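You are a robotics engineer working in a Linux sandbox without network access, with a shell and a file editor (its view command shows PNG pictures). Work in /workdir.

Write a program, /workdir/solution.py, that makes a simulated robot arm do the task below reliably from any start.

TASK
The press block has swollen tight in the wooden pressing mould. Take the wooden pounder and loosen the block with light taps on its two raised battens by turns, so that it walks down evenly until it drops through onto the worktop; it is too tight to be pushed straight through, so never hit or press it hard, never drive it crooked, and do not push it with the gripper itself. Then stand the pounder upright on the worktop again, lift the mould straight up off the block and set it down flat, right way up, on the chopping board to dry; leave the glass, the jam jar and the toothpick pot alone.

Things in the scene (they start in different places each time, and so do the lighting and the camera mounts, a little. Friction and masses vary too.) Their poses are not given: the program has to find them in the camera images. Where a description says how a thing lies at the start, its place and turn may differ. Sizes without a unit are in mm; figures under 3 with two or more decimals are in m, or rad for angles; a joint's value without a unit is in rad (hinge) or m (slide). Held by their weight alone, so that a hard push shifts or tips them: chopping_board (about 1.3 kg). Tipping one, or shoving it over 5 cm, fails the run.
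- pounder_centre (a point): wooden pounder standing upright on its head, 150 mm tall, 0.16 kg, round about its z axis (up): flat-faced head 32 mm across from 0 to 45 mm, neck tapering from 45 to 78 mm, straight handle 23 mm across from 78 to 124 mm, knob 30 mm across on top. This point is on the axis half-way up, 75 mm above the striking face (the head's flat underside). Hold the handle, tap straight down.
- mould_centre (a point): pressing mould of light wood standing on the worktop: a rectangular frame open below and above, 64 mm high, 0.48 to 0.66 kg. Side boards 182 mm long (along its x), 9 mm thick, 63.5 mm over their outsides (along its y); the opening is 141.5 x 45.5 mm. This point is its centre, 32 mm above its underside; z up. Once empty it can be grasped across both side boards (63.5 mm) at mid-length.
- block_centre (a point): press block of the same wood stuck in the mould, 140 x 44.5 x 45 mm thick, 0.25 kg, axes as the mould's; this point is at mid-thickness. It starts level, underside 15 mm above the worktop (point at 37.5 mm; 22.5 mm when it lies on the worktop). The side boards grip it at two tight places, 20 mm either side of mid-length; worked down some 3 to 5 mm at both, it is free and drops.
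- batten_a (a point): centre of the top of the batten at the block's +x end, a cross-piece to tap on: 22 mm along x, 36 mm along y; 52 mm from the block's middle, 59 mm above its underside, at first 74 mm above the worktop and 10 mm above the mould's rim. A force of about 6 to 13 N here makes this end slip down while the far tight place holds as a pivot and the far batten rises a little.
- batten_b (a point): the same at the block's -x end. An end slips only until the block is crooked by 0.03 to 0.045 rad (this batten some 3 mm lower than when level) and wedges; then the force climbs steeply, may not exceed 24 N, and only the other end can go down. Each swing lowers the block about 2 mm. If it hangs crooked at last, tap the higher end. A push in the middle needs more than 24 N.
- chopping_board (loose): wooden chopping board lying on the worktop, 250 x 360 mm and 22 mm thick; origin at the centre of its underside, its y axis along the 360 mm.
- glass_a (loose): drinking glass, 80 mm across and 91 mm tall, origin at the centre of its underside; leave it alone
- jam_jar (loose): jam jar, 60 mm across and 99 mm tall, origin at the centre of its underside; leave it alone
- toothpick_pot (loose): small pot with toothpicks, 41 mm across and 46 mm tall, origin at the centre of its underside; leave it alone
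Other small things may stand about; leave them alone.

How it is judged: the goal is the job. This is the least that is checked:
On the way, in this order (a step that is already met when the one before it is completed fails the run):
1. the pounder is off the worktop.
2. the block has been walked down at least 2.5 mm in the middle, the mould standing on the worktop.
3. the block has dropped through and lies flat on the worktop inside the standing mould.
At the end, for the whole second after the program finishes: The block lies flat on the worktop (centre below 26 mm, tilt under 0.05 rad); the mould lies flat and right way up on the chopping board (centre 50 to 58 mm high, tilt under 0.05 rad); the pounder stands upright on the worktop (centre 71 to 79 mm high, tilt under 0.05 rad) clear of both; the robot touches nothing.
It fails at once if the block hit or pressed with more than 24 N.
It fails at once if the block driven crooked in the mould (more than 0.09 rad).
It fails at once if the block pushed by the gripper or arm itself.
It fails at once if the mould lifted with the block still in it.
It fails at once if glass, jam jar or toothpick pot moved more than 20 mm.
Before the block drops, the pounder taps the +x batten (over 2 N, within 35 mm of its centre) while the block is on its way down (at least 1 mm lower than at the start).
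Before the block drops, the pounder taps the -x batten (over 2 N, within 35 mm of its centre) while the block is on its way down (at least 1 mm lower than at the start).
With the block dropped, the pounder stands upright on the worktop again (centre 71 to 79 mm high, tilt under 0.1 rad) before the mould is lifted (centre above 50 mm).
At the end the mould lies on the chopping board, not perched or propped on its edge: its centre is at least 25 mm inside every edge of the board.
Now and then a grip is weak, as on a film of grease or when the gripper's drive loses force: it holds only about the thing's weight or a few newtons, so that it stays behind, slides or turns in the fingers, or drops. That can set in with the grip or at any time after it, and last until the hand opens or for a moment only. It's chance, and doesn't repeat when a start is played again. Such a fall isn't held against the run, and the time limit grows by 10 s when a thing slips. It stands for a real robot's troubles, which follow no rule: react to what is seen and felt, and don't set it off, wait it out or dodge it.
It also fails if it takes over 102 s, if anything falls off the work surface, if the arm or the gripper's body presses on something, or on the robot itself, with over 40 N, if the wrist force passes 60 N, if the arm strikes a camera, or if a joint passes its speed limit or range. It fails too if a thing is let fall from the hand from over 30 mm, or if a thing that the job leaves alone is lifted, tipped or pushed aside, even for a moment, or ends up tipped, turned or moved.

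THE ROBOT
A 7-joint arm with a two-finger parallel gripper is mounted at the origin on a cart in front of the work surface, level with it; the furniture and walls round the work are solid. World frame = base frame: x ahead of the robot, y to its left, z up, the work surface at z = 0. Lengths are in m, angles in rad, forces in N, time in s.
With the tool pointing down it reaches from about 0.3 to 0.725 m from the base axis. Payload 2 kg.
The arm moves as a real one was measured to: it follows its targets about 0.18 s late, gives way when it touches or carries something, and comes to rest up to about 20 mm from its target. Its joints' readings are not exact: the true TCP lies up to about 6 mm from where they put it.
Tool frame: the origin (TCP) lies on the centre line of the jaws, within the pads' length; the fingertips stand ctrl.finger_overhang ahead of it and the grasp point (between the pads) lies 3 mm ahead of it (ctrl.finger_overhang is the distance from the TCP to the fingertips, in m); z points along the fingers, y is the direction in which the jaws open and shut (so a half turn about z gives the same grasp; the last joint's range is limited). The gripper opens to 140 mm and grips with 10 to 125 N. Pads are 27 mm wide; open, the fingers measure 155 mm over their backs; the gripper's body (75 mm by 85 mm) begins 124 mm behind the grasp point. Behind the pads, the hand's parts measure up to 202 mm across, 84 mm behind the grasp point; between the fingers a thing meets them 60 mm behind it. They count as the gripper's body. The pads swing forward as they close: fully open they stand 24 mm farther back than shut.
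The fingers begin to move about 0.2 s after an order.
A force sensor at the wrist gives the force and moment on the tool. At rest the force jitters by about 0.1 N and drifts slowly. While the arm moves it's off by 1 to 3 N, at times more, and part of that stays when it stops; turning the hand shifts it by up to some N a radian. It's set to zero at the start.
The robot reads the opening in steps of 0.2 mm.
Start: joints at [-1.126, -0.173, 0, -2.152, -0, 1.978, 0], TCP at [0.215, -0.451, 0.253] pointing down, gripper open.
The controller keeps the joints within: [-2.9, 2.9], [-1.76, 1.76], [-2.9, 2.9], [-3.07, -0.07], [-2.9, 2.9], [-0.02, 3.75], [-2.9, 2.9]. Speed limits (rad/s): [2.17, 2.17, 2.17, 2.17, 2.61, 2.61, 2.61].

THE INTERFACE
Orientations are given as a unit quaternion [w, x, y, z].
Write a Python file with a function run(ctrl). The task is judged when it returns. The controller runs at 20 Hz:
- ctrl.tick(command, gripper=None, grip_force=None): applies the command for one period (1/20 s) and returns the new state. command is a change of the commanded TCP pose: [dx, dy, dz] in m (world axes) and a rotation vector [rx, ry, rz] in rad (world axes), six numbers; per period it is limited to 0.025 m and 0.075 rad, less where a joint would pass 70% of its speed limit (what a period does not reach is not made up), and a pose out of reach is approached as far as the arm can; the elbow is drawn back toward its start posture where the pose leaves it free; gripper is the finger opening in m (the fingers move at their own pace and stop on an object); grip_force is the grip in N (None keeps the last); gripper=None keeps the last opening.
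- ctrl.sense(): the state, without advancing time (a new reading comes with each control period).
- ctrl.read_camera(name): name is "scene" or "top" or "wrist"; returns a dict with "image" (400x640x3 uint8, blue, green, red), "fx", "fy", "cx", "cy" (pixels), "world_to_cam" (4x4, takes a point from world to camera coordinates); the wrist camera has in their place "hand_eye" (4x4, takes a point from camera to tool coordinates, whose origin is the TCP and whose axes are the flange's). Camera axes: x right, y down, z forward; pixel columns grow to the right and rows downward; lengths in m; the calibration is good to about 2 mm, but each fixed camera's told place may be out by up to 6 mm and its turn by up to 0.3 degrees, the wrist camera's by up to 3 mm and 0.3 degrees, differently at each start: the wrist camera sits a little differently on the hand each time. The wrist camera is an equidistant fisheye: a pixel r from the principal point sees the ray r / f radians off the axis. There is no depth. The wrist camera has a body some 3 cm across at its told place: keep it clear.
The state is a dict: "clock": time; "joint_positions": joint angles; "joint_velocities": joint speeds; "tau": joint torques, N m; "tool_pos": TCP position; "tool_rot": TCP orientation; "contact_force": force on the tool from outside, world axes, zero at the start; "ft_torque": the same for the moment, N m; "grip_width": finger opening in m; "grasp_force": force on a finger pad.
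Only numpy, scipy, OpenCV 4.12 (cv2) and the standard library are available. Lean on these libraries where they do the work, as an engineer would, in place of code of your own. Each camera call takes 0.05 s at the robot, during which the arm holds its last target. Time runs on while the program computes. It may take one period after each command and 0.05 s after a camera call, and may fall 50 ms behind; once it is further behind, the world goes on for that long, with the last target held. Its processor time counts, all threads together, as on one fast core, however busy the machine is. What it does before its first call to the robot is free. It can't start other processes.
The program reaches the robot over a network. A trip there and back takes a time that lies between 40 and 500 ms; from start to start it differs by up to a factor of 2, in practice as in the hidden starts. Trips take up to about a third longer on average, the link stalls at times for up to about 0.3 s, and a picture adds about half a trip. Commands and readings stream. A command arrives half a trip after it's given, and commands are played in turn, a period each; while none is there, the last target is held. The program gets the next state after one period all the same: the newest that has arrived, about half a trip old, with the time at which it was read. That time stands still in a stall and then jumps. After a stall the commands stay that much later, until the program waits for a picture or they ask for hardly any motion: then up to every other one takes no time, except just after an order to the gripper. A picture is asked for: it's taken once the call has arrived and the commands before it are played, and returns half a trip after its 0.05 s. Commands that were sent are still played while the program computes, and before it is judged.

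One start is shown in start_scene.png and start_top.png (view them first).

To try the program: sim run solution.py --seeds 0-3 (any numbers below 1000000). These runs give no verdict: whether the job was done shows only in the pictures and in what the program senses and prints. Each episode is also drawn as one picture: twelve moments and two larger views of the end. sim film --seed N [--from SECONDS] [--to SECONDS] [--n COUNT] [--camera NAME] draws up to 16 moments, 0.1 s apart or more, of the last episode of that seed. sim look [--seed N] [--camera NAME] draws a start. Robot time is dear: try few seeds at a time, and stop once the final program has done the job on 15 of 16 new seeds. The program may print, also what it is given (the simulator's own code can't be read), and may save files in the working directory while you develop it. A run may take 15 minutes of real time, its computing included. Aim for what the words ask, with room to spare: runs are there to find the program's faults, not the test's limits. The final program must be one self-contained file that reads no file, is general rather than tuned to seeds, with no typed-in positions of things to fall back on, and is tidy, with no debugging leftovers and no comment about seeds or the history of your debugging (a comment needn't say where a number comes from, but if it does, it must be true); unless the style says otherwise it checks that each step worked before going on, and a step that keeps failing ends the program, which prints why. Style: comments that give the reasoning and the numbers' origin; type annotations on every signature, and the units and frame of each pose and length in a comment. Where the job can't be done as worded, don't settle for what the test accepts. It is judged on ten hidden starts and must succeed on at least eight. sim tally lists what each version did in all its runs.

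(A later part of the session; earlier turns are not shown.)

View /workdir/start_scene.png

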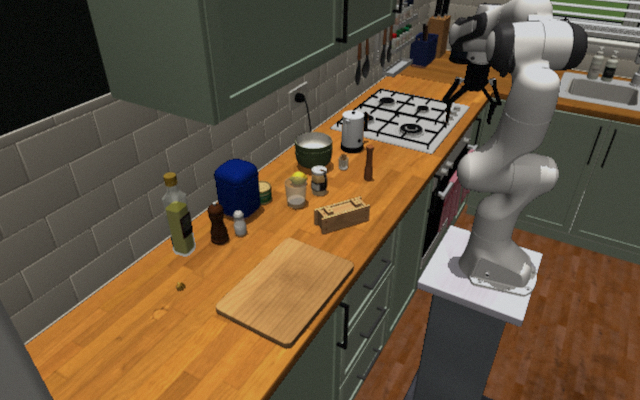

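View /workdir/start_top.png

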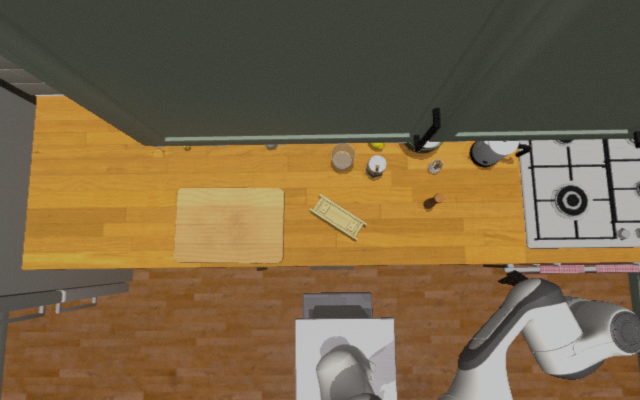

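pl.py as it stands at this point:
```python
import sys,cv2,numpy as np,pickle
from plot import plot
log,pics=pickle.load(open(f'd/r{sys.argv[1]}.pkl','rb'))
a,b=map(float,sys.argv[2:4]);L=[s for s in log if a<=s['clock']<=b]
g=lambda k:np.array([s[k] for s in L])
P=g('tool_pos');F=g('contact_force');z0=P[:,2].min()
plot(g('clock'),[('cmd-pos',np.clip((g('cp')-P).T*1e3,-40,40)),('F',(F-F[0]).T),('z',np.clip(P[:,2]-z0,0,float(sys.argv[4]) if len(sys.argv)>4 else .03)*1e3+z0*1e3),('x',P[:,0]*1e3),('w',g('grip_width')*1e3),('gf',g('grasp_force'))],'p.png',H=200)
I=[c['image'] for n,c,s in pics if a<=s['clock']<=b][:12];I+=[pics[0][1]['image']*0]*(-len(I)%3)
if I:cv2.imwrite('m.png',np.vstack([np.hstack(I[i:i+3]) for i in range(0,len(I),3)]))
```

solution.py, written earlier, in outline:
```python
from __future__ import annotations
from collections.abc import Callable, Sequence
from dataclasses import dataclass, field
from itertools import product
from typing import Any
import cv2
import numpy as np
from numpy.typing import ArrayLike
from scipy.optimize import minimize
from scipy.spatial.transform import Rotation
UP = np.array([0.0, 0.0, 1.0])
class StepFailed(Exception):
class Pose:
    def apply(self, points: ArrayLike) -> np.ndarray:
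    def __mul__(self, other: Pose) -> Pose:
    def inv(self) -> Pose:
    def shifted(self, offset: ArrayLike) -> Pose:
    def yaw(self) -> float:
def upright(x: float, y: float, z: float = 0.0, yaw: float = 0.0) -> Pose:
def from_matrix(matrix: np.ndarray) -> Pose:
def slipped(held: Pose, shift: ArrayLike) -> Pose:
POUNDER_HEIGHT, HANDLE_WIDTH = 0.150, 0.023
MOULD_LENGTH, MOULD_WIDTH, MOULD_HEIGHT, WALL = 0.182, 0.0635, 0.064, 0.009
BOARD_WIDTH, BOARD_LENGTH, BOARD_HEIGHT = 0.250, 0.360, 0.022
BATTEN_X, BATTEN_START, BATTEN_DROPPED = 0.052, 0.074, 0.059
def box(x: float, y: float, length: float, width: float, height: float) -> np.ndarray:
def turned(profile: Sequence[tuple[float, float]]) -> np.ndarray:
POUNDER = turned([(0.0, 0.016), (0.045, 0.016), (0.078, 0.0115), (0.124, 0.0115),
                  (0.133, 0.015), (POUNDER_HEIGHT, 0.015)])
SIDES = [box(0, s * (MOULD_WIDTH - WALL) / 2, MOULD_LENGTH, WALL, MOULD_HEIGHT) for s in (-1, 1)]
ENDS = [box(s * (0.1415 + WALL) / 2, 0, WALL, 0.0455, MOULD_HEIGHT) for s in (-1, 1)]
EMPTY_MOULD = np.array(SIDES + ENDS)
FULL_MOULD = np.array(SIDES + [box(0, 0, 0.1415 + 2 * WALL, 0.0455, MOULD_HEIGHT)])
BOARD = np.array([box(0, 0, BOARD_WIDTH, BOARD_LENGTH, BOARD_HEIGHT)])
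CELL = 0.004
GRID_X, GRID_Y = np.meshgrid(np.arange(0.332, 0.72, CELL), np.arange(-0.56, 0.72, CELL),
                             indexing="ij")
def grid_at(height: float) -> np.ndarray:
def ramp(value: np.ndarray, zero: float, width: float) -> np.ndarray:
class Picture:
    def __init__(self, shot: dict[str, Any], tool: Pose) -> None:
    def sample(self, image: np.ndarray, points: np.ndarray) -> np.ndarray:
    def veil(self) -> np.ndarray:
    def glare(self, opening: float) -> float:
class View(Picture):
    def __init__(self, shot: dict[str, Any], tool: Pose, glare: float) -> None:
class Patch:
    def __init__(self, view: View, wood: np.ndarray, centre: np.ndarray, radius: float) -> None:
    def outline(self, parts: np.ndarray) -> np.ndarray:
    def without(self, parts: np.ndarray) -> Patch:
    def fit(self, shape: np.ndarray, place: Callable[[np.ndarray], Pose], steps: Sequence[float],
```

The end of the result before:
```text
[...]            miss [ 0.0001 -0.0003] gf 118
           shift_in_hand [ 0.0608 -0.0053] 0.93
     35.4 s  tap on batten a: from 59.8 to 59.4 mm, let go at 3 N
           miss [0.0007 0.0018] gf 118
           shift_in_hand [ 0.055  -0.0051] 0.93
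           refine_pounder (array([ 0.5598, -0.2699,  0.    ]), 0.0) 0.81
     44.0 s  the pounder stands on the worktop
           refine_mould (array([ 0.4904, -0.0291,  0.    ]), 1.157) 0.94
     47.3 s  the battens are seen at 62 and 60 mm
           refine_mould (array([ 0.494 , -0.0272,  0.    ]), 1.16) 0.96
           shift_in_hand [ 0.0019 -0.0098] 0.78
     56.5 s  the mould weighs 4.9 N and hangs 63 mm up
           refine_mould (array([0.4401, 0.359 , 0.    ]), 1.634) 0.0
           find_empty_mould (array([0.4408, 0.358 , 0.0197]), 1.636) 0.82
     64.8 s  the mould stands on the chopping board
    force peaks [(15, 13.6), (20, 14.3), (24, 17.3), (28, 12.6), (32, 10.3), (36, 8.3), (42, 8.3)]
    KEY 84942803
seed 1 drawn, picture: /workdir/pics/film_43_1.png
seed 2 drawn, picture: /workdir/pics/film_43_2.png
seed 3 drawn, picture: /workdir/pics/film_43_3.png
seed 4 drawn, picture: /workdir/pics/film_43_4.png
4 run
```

```bash
cd /workdir; cat > t7.py <<'E'
from solution import *
import pickle
np.set_printoptions(precision=3,suppress=True)
def tp(s): return Pose(s['tool_pos'],Rotation.from_quat(s['tool_rot'],scalar_first=True))
def load(sd):
    log,pics=pickle.load(open(f'd/r{sd}.pkl','rb'));n,c,s=pics[2];gl=Picture(c,tp(s)).glare(s['grip_width'])
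    return log,pics,lambda k:View(pics[k][1],tp(pics[k][2]),gl if pics[k][0]=='wrist' else 0)
if __name__=='__main__':
  log,pics,V=load(1);ks=[k for k,p in enumerate(pics) if .055<p[2]['grip_width']<.066];r=[]
  g=lambda x:cv2.cvtColor(np.uint8(np.clip(x,0,1)*255),8)
  for k in ks: r+=[pics[k][1]['image'][50:370,230:430],g(V(k).pale/2+.5)[50:370,230:430]]
  r+=[pics[k+1][1]['image'][50:370,230:430] for k in ks]
  log,pics,V=load(2);r2=[]
  for k in (4,5,6): r2+=[pics[k][1]['image'][50:370,230:430],g(V(k).brown/2+.5)[50:370,230:430]]
  cv2.imwrite('m2.png',cv2.resize(np.vstack([np.hstack(r),np.hstack(r2)]),None,fx=1.3,fy=1.3))
  for sd in (1,2,3,4):
    log=load(sd)[0];v=np.array([abs(s['joint_velocities'])/[2.17,2.17,2.17,2.17,2.61,2.61,2.61] for s in log]);i=v.max(1).argmax();print(sd,log[i]['clock'],v[i],log[i]['joint_positions'])
E
python3 t7.py; python3 pl.py 2 5 20 .2
```

View /workdir/m2.png

View /workdir/p.png

```text
1 2.1333 [0.068 0.081 0.023 0.011 0.173 0.    0.522] [-1.001 -0.148 -0.057 -2.203  0.332  2.045 -0.967]
2 57.9167 [0.088 0.132 0.356 0.001 0.528 0.248 0.537] [-0.406 -0.272  0.204 -2.556  0.457  2.312 -1.766]
3 2.1083 [0.061 0.072 0.032 0.002 0.161 0.018 0.532] [-1.002 -0.156 -0.086 -2.217  0.353  2.039 -1.088]
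4 48.125 [0.091 0.122 0.354 0.001 0.607 0.233 0.711] [-0.475 -0.182  0.246 -2.461  0.408  2.313 -1.664]
```

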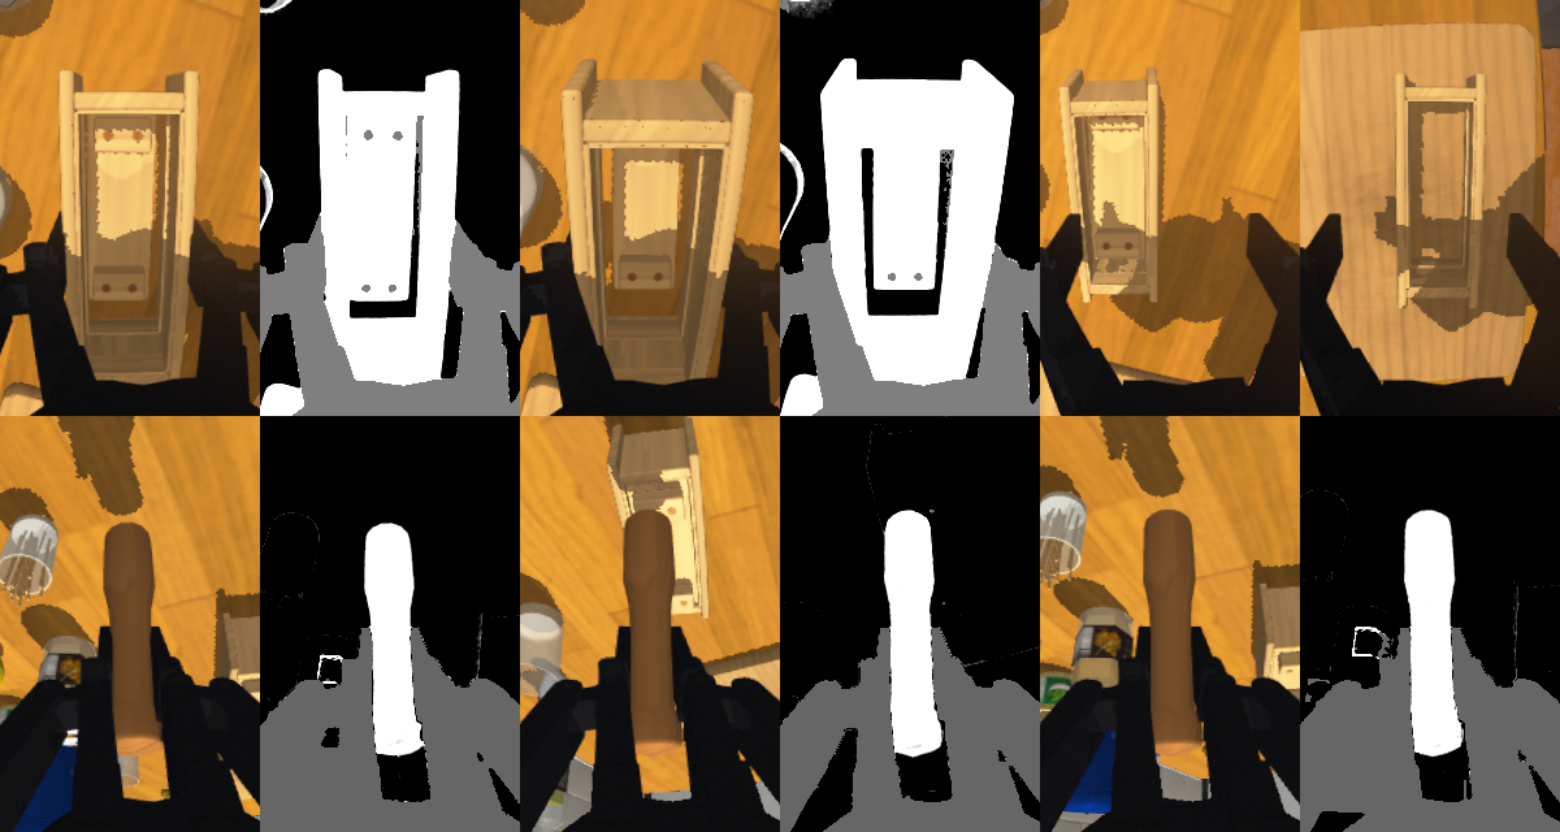

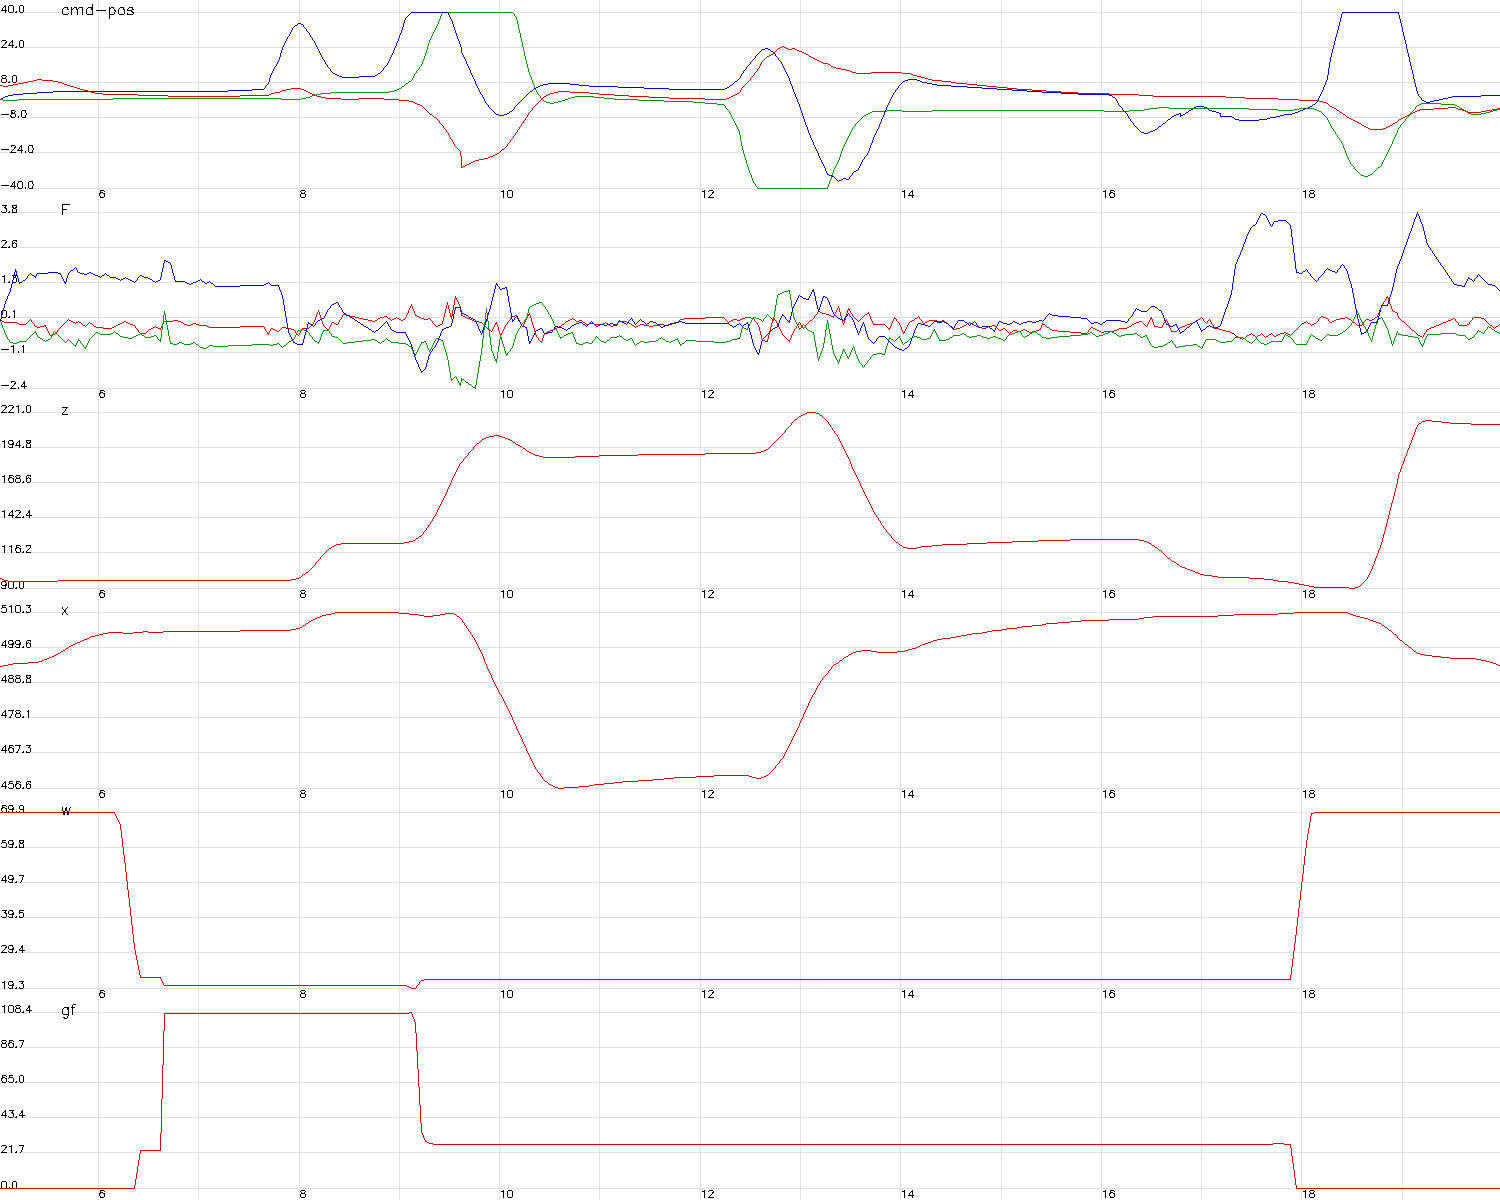

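```bash
cd /workdir; cat > t8.py <<'E'
from t7 import *
BLOCK=np.array([box(0,0,.14,.0445,.045),box(0,0,.126,.036,.059)])
for sd in (0,1,2,3,4,8,9,10,11):
    log,pics,V=load(sd);b=find_board(V(0));m=find_mould(V(0))
    k=[k for k,p in enumerate(pics) if .055<p[2]['grip_width']<.066][0]
    v=V(k-1);m,_=refine_mould(v,m,b);m,_=refine_mould(v,m,b)
    def p5(p): return m*upright(*p[:4])*Pose(np.zeros(3),Rotation.from_rotvec([0,p[4],0]))
    five=lambda v:Patch(v,v.pale,m.apply(UP*.032),.14).without(b.apply(BOARD)).fit(FULL_MOULD,p5,[.005,.005,.012,.04,.1])
    o=[five(v)]
    s=[s for s in log if s['grasp_force']>80 and s['grip_width']>.05][2];held=tp(s).inv()*m
    v=V(k);P=lambda:Patch(v,v.pale,(v.tool*held).apply(UP*.032),.14).without(b.apply(BOARD))
    o+=[shift_in_hand(P(),FULL_MOULD,v.tool,held),shift_in_hand(P().without(m.apply(BLOCK)),EMPTY_MOULD,v.tool,held)]
    print(sd,*['%s %.2f |'%x for x in o])
    if sd==1: print('   perched',five(V(k+1)),five(V(k+2)))
    e,mm=find_empty_mould(V(len(pics)-1),b);print('     empty',e.pos,round(mm,2))
E
python3 t8.py
```

```text
0 [-0.001 -0.     0.002  0.001  0.024] 0.98 | [0.03  0.011] 0.72 | [-0.023  0.01 ] 0.82 |
     empty [0.45  0.362 0.025] 0.88
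1 [-0.     0.     0.003 -0.002 -0.016] 0.97 | [ 0.184 -0.015] 0.79 | [ 0.117 -0.021] 0.81 |
   perched (array([0.004, 0.001, 0.027, 0.005, 0.257]), 0.9719350848747732) (array([0.005, 0.   , 0.024, 0.01 , 0.235]), 0.9775934488147955)
     empty [0.435 0.39  0.023] 0.73
2 [-0.001  0.     0.001 -0.001  0.004] 0.97 | [-0.039 -0.001] 0.78 | [0.035 0.001] 0.88 |
     empty [0.46  0.418 0.02 ] 0.61
3 [-0.     0.     0.005  0.    -0.008] 0.97 | [-0.029 -0.003] 0.82 | [ 0.018 -0.   ] 0.89 |
     empty [0.488 0.394 0.024] 0.86
4 [-0.    -0.    -0.     0.     0.018] 0.96 | [ 0.003 -0.009] 0.79 | [ 0.053 -0.007] 0.85 |
     empty [0.441 0.358 0.02 ] 0.82
8 [-0.001  0.     0.004  0.002  0.027] 0.97 | [-0.04 -0.  ] 0.84 | [0.01  0.003] 0.90 |
     empty [0.455 0.394 0.023] 0.61
9 [-0.     0.     0.004 -0.001 -0.001] 0.94 | [-0.026  0.004] 0.72 | [-0.018  0.006] 0.77 |
     empty [0.459 0.389 0.023] 0.6
10 [-0.    -0.     0.     0.001  0.009] 0.97 | [ 0.138 -0.013] 0.74 | [ 0.129 -0.014] 0.87 |
     empty [0.509 0.419 0.02 ] 0.52
11 [-0.001  0.     0.002 -0.002  0.018] 0.97 | [-0.002  0.003] 0.78 | [0.004 0.003] 0.85 |
     empty [0.481 0.325 0.022] 0.7
```

```bash
cd /workdir; cat > t8.py <<'E'
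from t7 import *
BLOCK=np.array([box(0,0,.14,.0445,.045),box(0,0,.126,.036,.059)]);R=[]
for sd in (0,1,2,3,4,8,9,10,11):
    log,pics,V=load(sd);b=find_board(V(0));m=find_mould(V(0))
    k=[k for k,p in enumerate(pics) if .055<p[2]['grip_width']<.066][0]
    v=V(k-1);m,_=refine_mould(v,m,b);m,_=refine_mould(v,m,b)
    s=[s for s in log if s['grasp_force']>80 and s['grip_width']>.05][2];held=tp(s).inv()*m
    v=V(k);P=lambda:Patch(v,v.pale,(v.tool*held).apply(UP*.032),.14).without(b.apply(BOARD))
    pl=lambda p:v.tool*slipped(held,p[:2])*upright(0,p[2],0,p[3])
    o=[P().fit(FULL_MOULD,pl,[.08,.006,.003,.02]),P().without(m.apply(BLOCK)).fit(EMPTY_MOULD,pl,[.08,.006,.003,.02])]
    print(sd,held.pos,*['%s %.2f |'%x for x in o])
    p=P().without(m.apply(BLOCK));im=cv2.cvtColor(np.uint8(p.wood*127+128),8)
    cv2.drawContours(im,cv2.findContours(p.outline(pl(np.zeros(4)).apply(EMPTY_MOULD)),1,1)[0],-1,(0,0,255),2)
    cv2.drawContours(im,cv2.findContours(p.outline(pl(o[1][0]).apply(EMPTY_MOULD)),1,1)[0],-1,(0,255,0),2);R.append(cv2.resize(im,(520,520)))
cv2.imwrite('m.png',np.vstack([np.hstack(R[i:i+3]) for i in (0,3,6)]))
E
python3 t8.py
```

View /workdir/m.png

```text
0 [0.003 0.001 0.037] [ 0.037  0.004  0.002 -0.008] 0.77 | [ 0.029  0.004  0.002 -0.004] 0.94 |
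1 [ 0.003 -0.004  0.038] [-0.021 -0.004 -0.007 -0.009] 0.88 | [ 0.014 -0.003 -0.007 -0.009] 0.94 |
2 [-0.    -0.001  0.036] [ 0.017  0.    -0.001 -0.003] 0.79 | [ 0.027  0.001 -0.001 -0.005] 0.90 |
3 [ 0.001 -0.001  0.035] [-0.035  0.001 -0.001 -0.001] 0.83 | [ 0.019  0.004 -0.002 -0.012] 0.92 |
4 [-0.001 -0.002  0.035] [-0.002 -0.001 -0.002 -0.001] 0.79 | [ 0.027  0.002 -0.002  0.007] 0.86 |
8 [0.    0.    0.035] [-0.008  0.002 -0.001 -0.001] 0.84 | [ 0.015  0.004 -0.001 -0.007] 0.91 |
9 [ 0.    -0.     0.034] [-0.02   0.001  0.001 -0.002] 0.74 | [-0.008  0.004  0.001 -0.004] 0.80 |
10 [-0.    -0.003  0.038] [ 0.006 -0.001 -0.005 -0.002] 0.79 | [ 0.026  0.001 -0.005 -0.004] 0.92 |
11 [ 0.    -0.001  0.036] [-0.021 -0.001  0.001  0.004] 0.81 | [ 0.02   0.001  0.001 -0.   ] 0.89 |
```

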